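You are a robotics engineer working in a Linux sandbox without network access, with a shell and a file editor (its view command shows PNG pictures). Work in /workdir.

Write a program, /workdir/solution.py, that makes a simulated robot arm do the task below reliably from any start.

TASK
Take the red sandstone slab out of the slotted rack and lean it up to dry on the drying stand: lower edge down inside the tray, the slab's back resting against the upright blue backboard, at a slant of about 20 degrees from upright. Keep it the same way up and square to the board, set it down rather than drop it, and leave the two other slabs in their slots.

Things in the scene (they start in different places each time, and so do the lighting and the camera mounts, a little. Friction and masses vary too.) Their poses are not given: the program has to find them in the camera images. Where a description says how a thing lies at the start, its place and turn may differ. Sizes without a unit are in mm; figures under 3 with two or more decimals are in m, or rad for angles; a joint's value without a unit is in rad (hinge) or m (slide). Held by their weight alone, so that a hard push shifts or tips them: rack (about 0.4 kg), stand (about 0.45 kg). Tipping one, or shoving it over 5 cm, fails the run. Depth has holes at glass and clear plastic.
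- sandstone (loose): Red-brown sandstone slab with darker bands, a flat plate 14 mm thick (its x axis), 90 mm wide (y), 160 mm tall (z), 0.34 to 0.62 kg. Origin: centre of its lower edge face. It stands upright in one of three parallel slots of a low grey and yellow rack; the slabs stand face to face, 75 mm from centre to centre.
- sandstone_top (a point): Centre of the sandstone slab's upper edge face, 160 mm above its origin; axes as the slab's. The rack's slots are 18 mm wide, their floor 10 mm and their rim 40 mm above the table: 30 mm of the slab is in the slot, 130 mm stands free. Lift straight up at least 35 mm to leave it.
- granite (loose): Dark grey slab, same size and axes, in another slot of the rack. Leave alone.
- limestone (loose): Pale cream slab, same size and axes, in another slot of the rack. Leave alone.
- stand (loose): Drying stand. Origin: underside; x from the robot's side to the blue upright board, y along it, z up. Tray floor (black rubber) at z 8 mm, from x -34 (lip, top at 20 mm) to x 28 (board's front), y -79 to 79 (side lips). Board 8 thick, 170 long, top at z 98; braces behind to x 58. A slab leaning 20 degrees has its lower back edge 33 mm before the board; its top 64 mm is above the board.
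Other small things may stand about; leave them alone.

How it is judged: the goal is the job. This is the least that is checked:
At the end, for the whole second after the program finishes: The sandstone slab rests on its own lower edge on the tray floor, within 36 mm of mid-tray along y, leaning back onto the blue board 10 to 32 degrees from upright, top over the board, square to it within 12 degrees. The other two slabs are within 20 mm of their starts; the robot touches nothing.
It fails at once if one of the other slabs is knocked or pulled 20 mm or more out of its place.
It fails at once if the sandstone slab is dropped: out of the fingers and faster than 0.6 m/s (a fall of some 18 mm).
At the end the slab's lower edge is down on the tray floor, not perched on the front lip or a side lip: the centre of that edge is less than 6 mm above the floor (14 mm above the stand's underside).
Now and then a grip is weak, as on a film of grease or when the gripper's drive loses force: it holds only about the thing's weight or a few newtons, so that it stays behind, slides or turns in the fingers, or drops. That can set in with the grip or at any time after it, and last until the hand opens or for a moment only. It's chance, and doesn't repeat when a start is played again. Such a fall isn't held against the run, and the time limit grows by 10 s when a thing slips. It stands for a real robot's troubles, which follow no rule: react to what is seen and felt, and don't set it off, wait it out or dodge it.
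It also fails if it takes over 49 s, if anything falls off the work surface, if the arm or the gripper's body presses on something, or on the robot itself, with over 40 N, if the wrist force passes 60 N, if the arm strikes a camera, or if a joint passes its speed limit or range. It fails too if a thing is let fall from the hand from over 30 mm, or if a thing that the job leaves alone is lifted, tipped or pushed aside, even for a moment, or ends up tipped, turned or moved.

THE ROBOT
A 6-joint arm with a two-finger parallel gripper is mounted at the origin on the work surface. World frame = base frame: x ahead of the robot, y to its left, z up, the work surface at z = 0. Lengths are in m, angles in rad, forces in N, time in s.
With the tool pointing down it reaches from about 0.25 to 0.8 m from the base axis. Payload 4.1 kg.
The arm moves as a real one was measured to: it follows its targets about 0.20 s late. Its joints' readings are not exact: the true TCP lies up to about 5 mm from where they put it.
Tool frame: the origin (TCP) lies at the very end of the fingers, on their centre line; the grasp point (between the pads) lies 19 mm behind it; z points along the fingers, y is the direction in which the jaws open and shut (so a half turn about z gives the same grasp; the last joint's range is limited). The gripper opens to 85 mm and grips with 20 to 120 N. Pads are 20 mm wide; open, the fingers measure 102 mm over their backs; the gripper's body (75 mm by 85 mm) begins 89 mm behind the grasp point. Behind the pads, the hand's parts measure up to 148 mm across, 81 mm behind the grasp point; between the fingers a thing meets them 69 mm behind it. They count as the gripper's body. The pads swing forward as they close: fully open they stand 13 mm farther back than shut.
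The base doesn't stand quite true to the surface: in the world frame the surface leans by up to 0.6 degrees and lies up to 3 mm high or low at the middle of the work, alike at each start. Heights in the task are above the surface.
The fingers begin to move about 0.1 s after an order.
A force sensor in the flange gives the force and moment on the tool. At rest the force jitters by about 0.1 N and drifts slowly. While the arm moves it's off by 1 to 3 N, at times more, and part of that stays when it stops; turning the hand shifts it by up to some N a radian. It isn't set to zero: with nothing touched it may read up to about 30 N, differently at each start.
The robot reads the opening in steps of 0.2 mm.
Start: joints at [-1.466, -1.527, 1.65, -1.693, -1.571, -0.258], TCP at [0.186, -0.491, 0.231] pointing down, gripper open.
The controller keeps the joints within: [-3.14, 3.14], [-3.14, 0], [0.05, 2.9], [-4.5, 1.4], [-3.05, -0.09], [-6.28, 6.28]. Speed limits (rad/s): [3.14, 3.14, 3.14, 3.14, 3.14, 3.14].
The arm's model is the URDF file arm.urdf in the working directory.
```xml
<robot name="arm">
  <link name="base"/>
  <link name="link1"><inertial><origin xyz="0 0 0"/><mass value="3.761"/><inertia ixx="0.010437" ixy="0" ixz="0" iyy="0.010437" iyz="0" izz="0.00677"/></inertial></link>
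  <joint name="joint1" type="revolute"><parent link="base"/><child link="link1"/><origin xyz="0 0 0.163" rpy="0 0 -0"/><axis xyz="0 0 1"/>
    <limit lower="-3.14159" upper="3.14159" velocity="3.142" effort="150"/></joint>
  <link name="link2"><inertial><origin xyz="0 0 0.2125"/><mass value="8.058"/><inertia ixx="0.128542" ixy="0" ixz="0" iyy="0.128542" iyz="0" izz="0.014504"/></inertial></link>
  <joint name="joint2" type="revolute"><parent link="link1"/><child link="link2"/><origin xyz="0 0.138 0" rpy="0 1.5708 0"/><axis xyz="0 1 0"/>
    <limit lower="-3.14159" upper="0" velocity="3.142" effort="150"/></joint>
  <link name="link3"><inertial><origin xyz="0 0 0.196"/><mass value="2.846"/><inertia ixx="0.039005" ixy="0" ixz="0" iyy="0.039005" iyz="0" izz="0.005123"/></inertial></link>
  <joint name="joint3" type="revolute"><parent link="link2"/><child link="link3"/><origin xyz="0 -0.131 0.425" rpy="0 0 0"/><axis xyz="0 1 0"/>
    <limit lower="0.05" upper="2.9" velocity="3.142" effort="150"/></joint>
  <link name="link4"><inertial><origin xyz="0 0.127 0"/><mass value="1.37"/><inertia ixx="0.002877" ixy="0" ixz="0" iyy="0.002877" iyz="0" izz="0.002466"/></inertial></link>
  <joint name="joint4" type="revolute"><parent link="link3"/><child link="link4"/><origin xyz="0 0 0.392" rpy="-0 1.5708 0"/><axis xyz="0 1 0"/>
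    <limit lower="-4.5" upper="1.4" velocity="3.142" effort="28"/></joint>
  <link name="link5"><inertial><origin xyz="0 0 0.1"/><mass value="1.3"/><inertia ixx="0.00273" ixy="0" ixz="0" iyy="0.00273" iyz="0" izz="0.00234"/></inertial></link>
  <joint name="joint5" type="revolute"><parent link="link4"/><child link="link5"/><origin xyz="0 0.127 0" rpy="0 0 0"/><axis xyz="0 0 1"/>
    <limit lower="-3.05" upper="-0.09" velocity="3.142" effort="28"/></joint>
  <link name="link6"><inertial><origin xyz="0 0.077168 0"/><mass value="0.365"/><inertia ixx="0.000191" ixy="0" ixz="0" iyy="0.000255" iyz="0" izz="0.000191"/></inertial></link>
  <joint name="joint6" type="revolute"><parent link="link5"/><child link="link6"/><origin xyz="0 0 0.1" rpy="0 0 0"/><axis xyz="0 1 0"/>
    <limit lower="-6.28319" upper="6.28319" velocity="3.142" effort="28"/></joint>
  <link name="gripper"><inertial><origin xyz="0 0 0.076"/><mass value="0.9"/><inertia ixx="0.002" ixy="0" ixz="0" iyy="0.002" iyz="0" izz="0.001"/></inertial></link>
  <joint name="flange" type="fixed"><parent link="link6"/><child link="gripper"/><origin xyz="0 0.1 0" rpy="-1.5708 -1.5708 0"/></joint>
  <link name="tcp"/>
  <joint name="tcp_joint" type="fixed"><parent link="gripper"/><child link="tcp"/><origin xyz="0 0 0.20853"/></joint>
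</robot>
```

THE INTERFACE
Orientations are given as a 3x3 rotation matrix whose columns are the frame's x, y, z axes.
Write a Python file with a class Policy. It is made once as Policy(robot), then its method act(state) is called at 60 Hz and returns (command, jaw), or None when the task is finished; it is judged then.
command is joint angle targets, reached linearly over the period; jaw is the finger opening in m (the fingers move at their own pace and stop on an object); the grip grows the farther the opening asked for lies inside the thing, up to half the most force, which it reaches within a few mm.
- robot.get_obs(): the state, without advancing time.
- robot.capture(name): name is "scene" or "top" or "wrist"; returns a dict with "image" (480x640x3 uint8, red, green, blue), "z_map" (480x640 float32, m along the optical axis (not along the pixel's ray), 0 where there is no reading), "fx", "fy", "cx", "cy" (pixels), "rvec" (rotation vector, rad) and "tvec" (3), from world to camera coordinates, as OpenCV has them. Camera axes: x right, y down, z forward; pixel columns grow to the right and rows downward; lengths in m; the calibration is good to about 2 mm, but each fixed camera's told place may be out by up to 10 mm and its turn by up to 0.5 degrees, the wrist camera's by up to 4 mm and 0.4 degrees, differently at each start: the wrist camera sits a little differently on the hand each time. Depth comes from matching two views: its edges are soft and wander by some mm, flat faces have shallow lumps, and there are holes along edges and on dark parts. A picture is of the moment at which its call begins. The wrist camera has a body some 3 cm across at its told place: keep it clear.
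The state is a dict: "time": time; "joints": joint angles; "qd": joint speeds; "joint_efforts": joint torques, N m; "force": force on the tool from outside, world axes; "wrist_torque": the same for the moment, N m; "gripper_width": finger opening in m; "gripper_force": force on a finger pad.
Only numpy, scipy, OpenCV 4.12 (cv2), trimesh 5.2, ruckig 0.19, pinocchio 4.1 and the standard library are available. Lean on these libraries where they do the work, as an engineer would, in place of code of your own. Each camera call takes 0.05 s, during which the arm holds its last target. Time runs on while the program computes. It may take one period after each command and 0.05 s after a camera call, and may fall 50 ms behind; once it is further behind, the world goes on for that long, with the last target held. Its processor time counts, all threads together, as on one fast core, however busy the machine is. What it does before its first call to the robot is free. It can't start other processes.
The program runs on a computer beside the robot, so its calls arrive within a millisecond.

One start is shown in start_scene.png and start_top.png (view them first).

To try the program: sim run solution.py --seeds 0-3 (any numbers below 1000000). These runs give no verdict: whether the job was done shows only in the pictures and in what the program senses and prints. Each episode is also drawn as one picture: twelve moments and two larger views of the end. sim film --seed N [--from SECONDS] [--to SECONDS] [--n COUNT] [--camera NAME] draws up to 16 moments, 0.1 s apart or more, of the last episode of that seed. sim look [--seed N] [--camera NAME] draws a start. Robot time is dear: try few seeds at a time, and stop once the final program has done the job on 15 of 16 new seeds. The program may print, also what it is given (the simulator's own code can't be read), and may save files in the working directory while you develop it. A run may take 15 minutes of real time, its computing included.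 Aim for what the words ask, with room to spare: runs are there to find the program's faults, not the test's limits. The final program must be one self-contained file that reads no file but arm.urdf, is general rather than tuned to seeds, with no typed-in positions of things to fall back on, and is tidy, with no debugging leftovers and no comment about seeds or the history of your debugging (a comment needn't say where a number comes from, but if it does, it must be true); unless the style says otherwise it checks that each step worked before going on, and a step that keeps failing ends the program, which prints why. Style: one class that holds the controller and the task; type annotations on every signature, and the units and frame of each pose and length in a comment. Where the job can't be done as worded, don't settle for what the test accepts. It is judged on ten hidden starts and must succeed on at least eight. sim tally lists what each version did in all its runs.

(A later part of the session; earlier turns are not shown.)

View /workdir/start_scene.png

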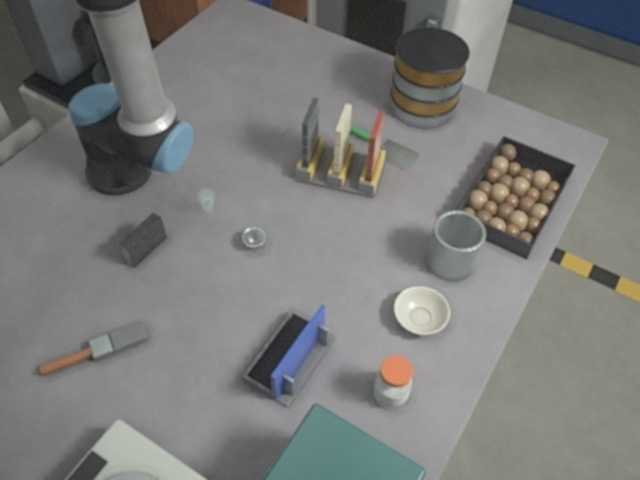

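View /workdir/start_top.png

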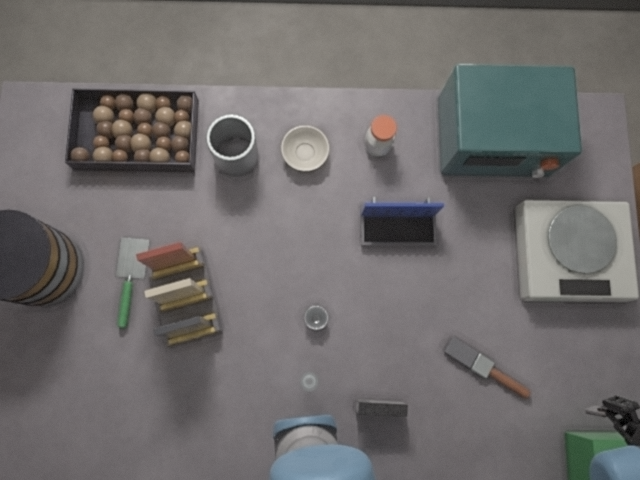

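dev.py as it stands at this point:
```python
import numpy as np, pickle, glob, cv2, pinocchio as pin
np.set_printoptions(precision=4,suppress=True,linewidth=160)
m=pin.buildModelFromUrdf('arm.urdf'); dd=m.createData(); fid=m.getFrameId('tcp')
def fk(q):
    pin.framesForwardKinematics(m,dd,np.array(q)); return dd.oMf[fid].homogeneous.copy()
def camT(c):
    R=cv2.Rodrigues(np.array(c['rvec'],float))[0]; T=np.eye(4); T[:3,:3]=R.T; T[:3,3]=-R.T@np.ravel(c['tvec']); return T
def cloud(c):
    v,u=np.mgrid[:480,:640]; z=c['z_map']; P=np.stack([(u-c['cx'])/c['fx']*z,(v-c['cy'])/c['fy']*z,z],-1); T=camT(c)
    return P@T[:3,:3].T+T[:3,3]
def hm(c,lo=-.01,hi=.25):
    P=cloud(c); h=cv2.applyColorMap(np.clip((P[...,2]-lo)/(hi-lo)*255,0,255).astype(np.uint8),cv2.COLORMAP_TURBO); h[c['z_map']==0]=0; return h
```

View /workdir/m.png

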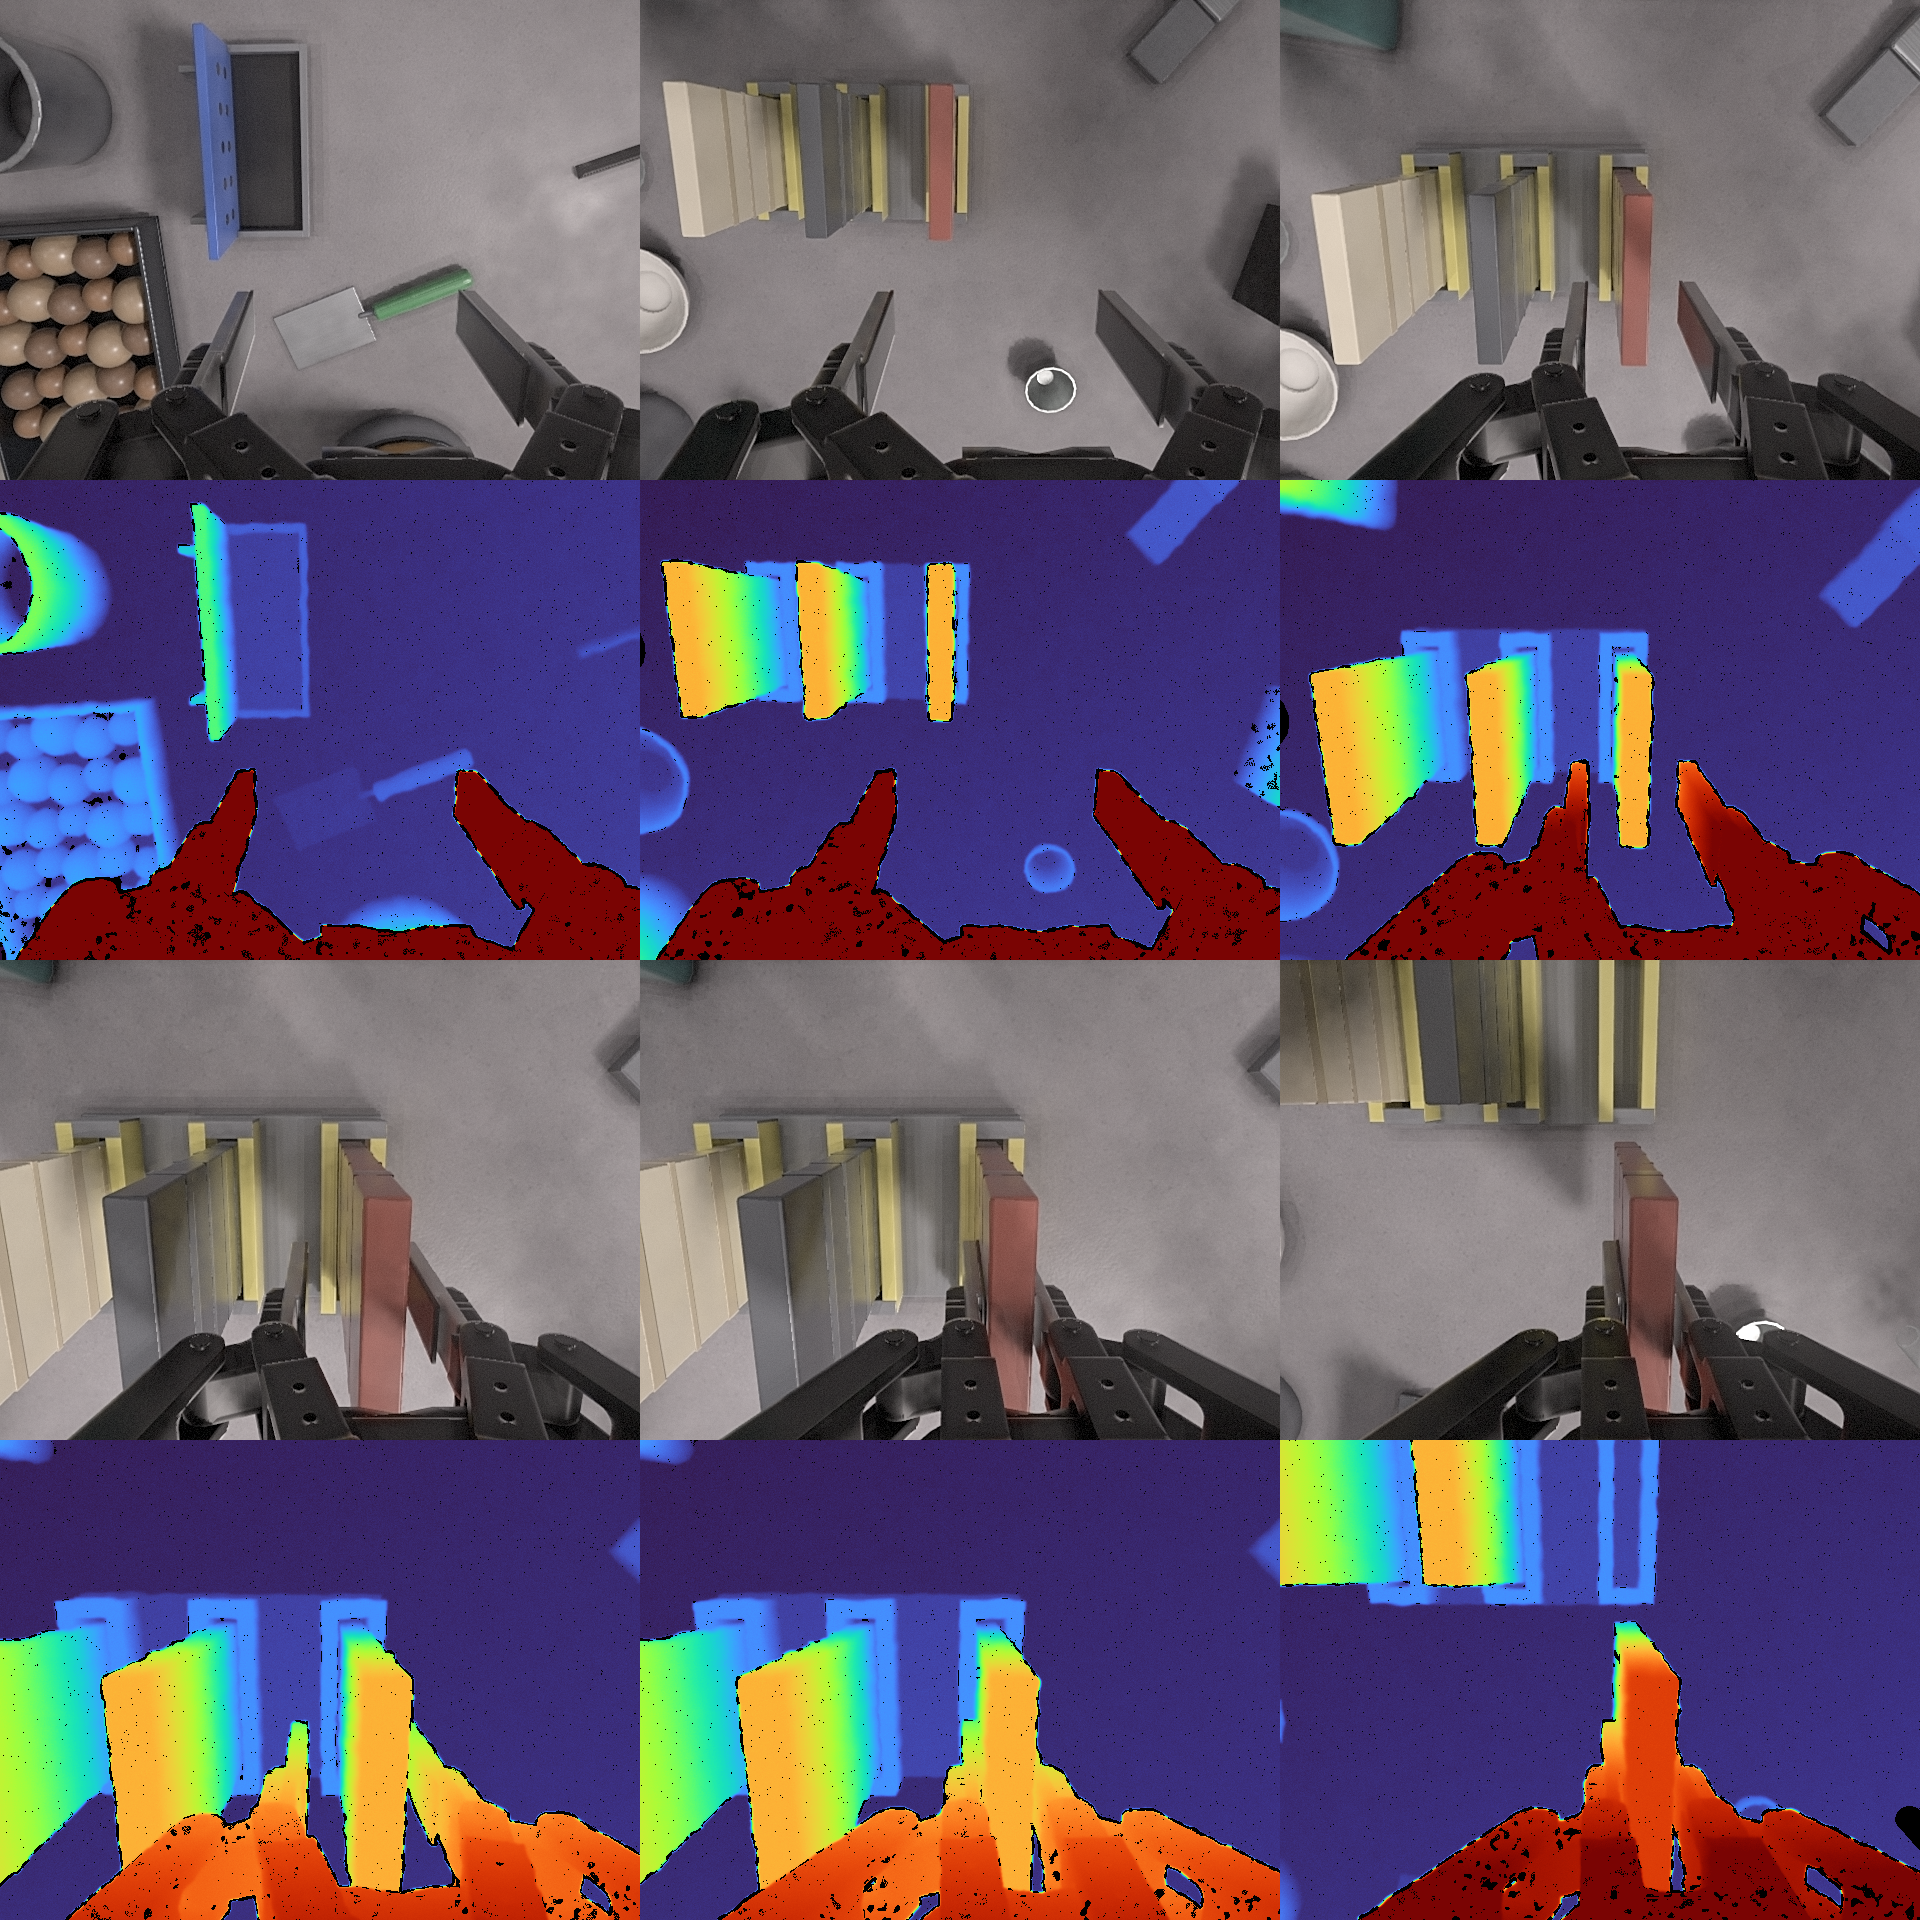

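```bash
cd /workdir; cat > t4.py <<'E'
from dev import *
def plot(a,b,col,s=4,o=(320,300)):
    im=np.zeros((600,640,3),np.uint8); im[o[1]%(10*s)::10*s]=50; im[:,o[0]%(10*s)::10*s]=50; im[o[1]]=im[:,o[0]]=130
    u=(a*s+o[0]).astype(int); v=(b*s+o[1]).astype(int); k=(u>=0)&(u<640)&(v>=0)&(v<600); im[v[k],u[k]]=np.clip(col[k][:,::-1]*1.3+50,0,255); return im
rows=[]
log,caps=pickle.load(open('data/p0.pkl','rb'))
for i in(5,7):
    c=caps[i]; T=np.linalg.inv(fk(c['st']['joints'])); P=cloud(c)@T[:3,:3].T+T[:3,3]; ok=c['z_map']>0; p=P[ok]*1e3; col=c['image'][ok]
    k=abs(p[:,1])<6; t=(p[:,2]<-62)&(p[:,2]>-74)
    rows.append(np.hstack([plot(p[:,1],p[:,2],col,o=(320,480)),plot(p[k,0],p[k,2],col[k],3,(320,270)),plot(p[t,0],p[t,1],col[t],6)]))
c=caps[2]; T=np.linalg.inv(fk(c['st']['joints'])); P=cloud(c)@T[:3,:3].T+T[:3,3]; ok=c['z_map']>0; p=P[ok]*1e3-[50,-90,240]; col=c['image'][ok]
k=(abs(p[:,0])<50); k2=(abs(p[:,1])<8)
t=(p[:,2]<-50)&(p[:,2]>-110)
rows.append(np.hstack([plot(p[k,1],p[k,2],col[k],o=(240,500)),plot(p[k2,0],p[k2,2],col[k2],3,(320,500)),plot(p[t,0],p[t,1],col[t],3)]))
cv2.imwrite('m.png',np.vstack(rows))
for n in(0,1):
  log,caps=pickle.load(open(f'data/p{n}.pkl','rb'))
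  for i in(3,4,5,6,7,20):
    c=caps[i]; T=np.linalg.inv(fk(c['st']['joints'])); P=cloud(c)@T[:3,:3].T+T[:3,3]; im=c['image'].astype(float); k=(c['z_map']>0)&(im[...,0]>1.25*im[...,1])&(abs(P[...,0])<.1)&(abs(P[...,1])<.04)
    p=P[k]*1e3; z=np.percentile(p[:,2],30); p=p[abs(p[:,2]-z)<2.5]; print(c['tag'],len(p),z.round(1),np.percentile(p[:,0],[.5,99.5]),np.percentile(p[:,1],[1,50,99]),np.polyfit(p[:,0],p[:,2],1),np.polyfit(p[:,0],p[:,1],1),np.median(im[k],0))
E
python t4.py
```

View /workdir/m.png

```text
slab 3112 72.0 [ 9.8795 96.4664] [-34.6565 -28.689  -22.8824] [ 0.0143 71.5601] [  0.0075 -29.1209] [144.  95.  85.]
above 3972 18.7 [-44.8781  42.0578] [-6.2984 -0.1555  6.0604] [ 0.0135 19.8217] [ 0.0018 -0.1282] [134.  86.  78.]
around 9351 -68.6 [-24.2553  43.3778] [-6.0475  0.4448 19.742 ] [  0.0167 -68.2866] [-0.0019  0.5961] [129.  83.  76.]
grip 8267 -69.0 [-23.91    43.3755] [-9.6914 -2.727   3.3054] [  0.0169 -68.2168] [-0.0355 -2.3897] [116.  78.  71.]
lifted 8313 -68.9 [-24.2557  43.2053] [-9.6456 -2.7042  3.3825] [  0.0172 -68.184 ] [-0.0367 -2.3478] [111.  75.  68.]
watch 8204 -69.1 [-23.9774  43.2041] [-9.6273 -2.6683  3.4711] [  0.0161 -68.2492] [-0.037 -2.316] [111.  72.  66.]
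slab 2892 70.7 [-4.4689 81.9291] [-14.3876  -8.6797  -2.5845] [ 0.0045 70.8451] [-0.0141 -8.118 ] [157.  97.  87.]
above 4052 19.4 [-43.7781  42.7196] [-6.5136 -0.4635  5.6236] [ 0.0042 20.2037] [-0.0033 -0.4633] [162. 102.  92.]
around 8662 -68.1 [-24.6247  43.7497] [-7.2567 -0.2415  5.9036] [  0.0059 -67.7988] [-0.0236 -0.138 ] [97. 70. 64.]
grip 8413 -68.2 [-24.952   43.9489] [-6.6588  0.5975  6.765 ] [  0.0068 -67.6451] [-0.0466  1.0602] [88. 59. 52.]
lifted 8304 -68.3 [-24.9788  43.7271] [-6.6511  0.5997  6.7321] [  0.007 -67.692] [-0.042   0.9758] [92. 61. 55.]
watch 8340 -68.4 [-25.1581  43.6183] [-6.6499  0.5781  6.79  ] [  0.0066 -67.7173] [-0.0442  0.9895] [90. 57. 52.]
```

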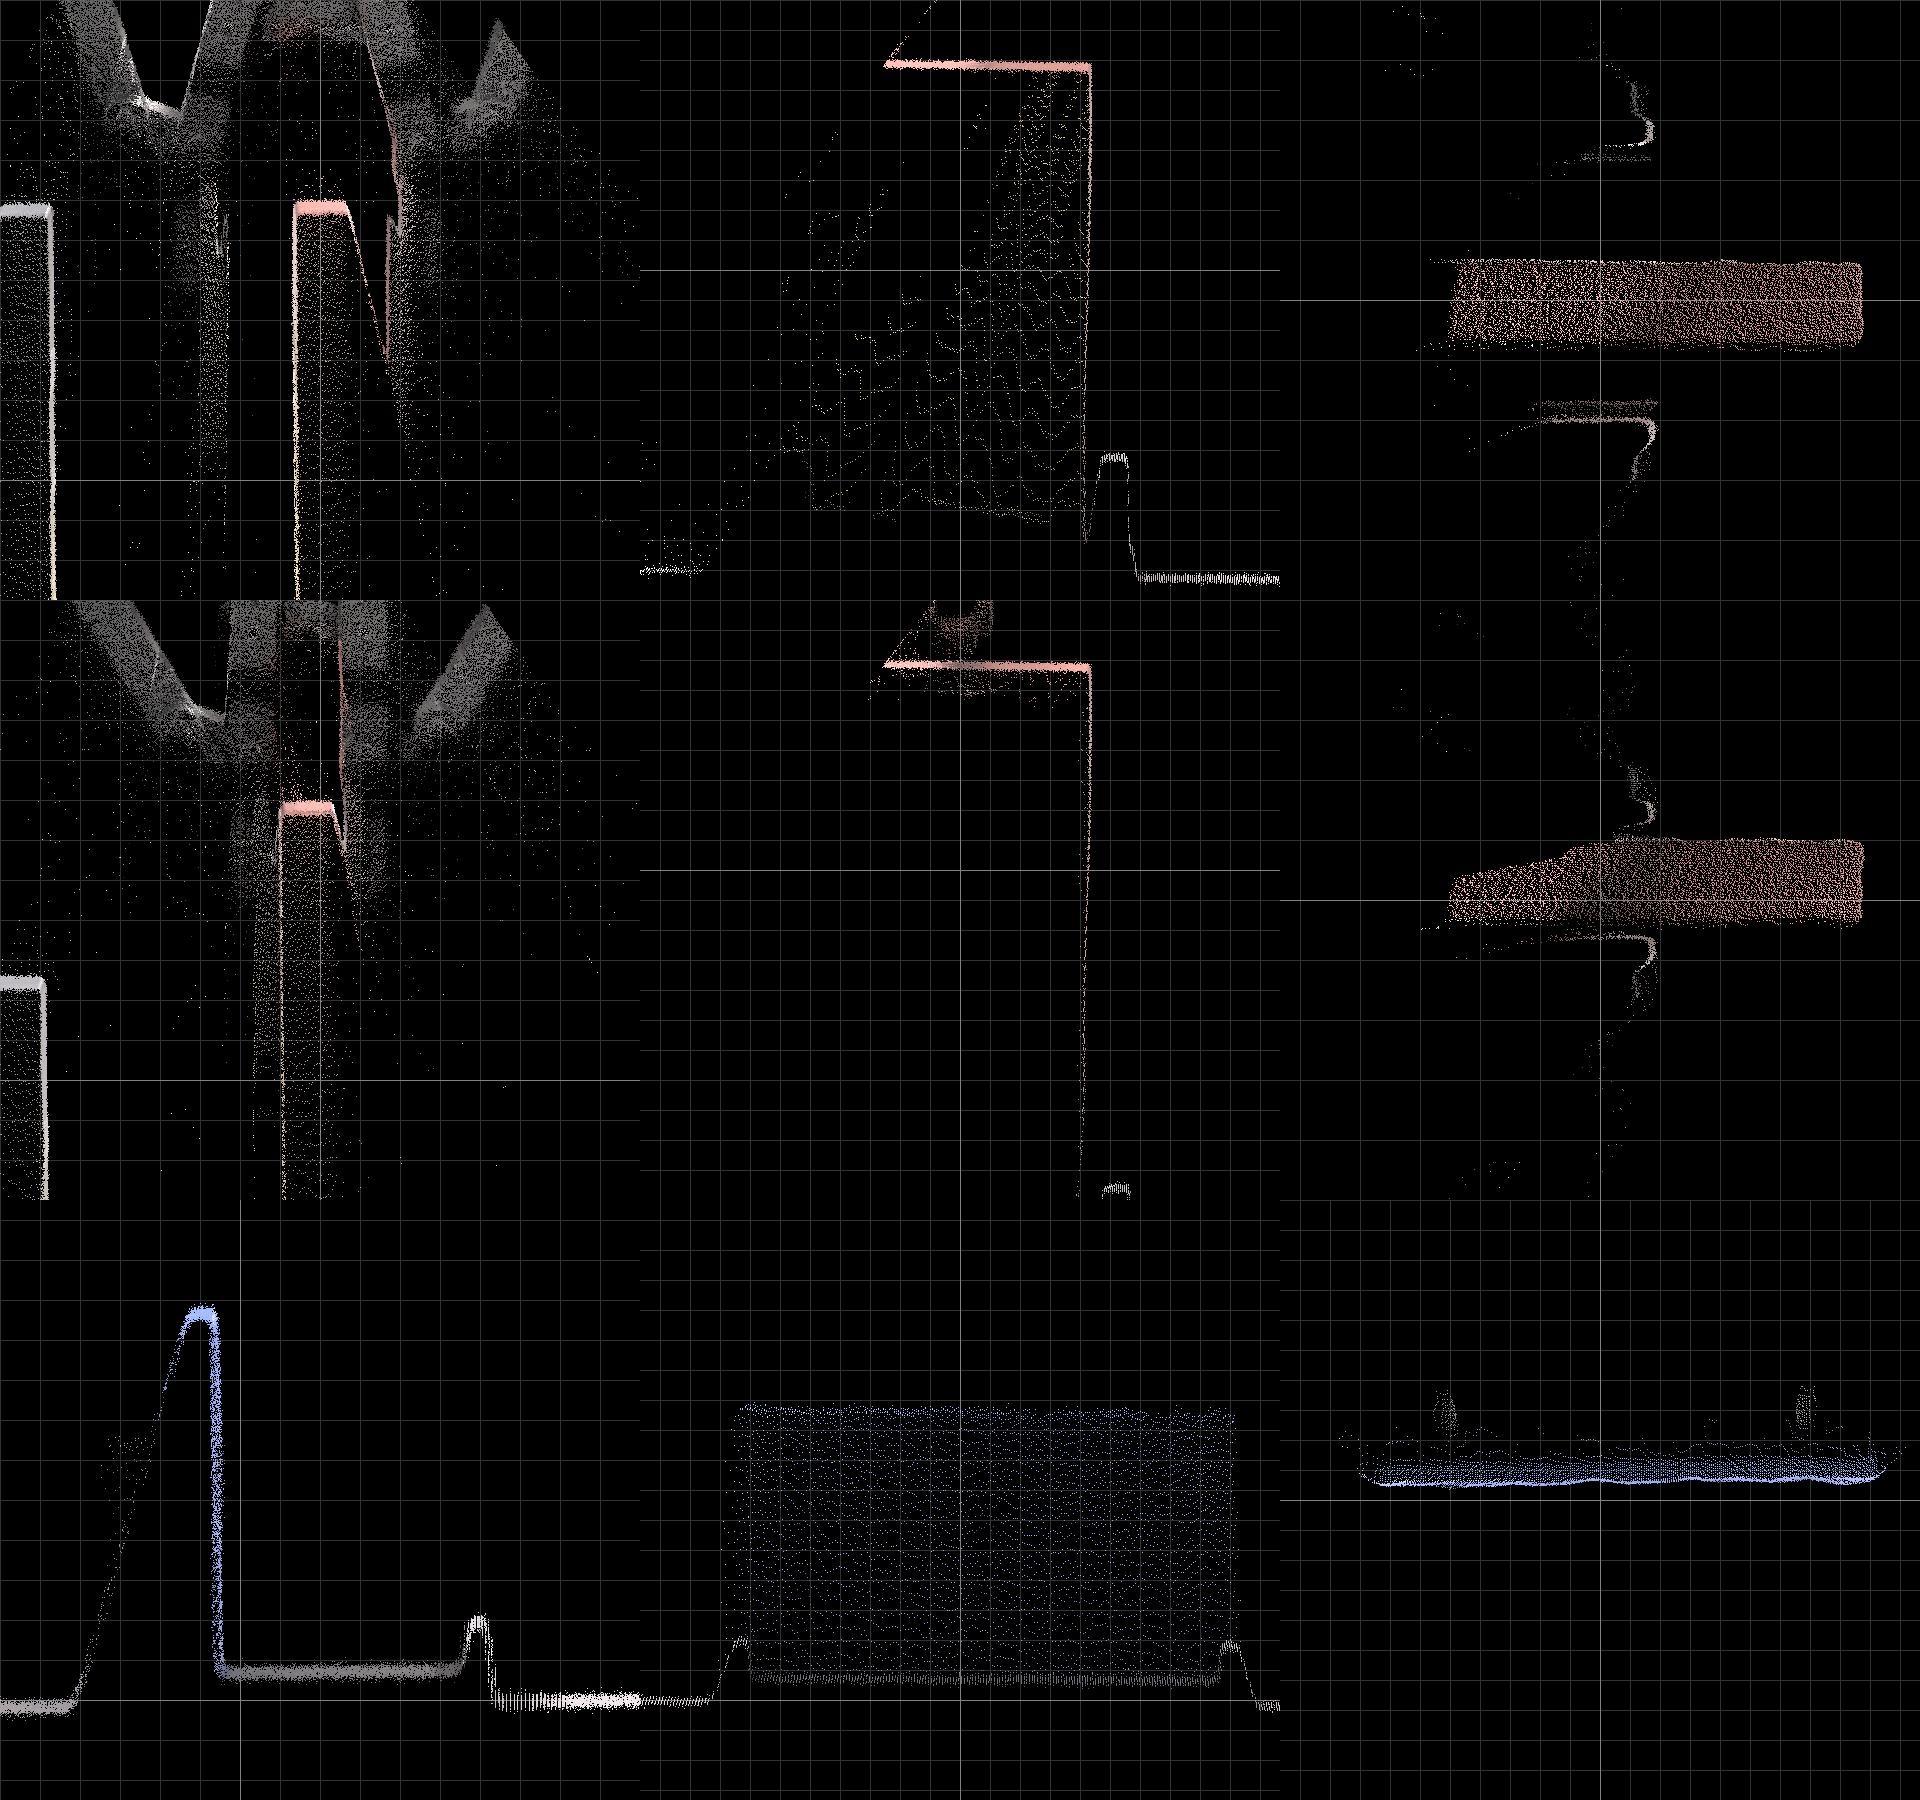

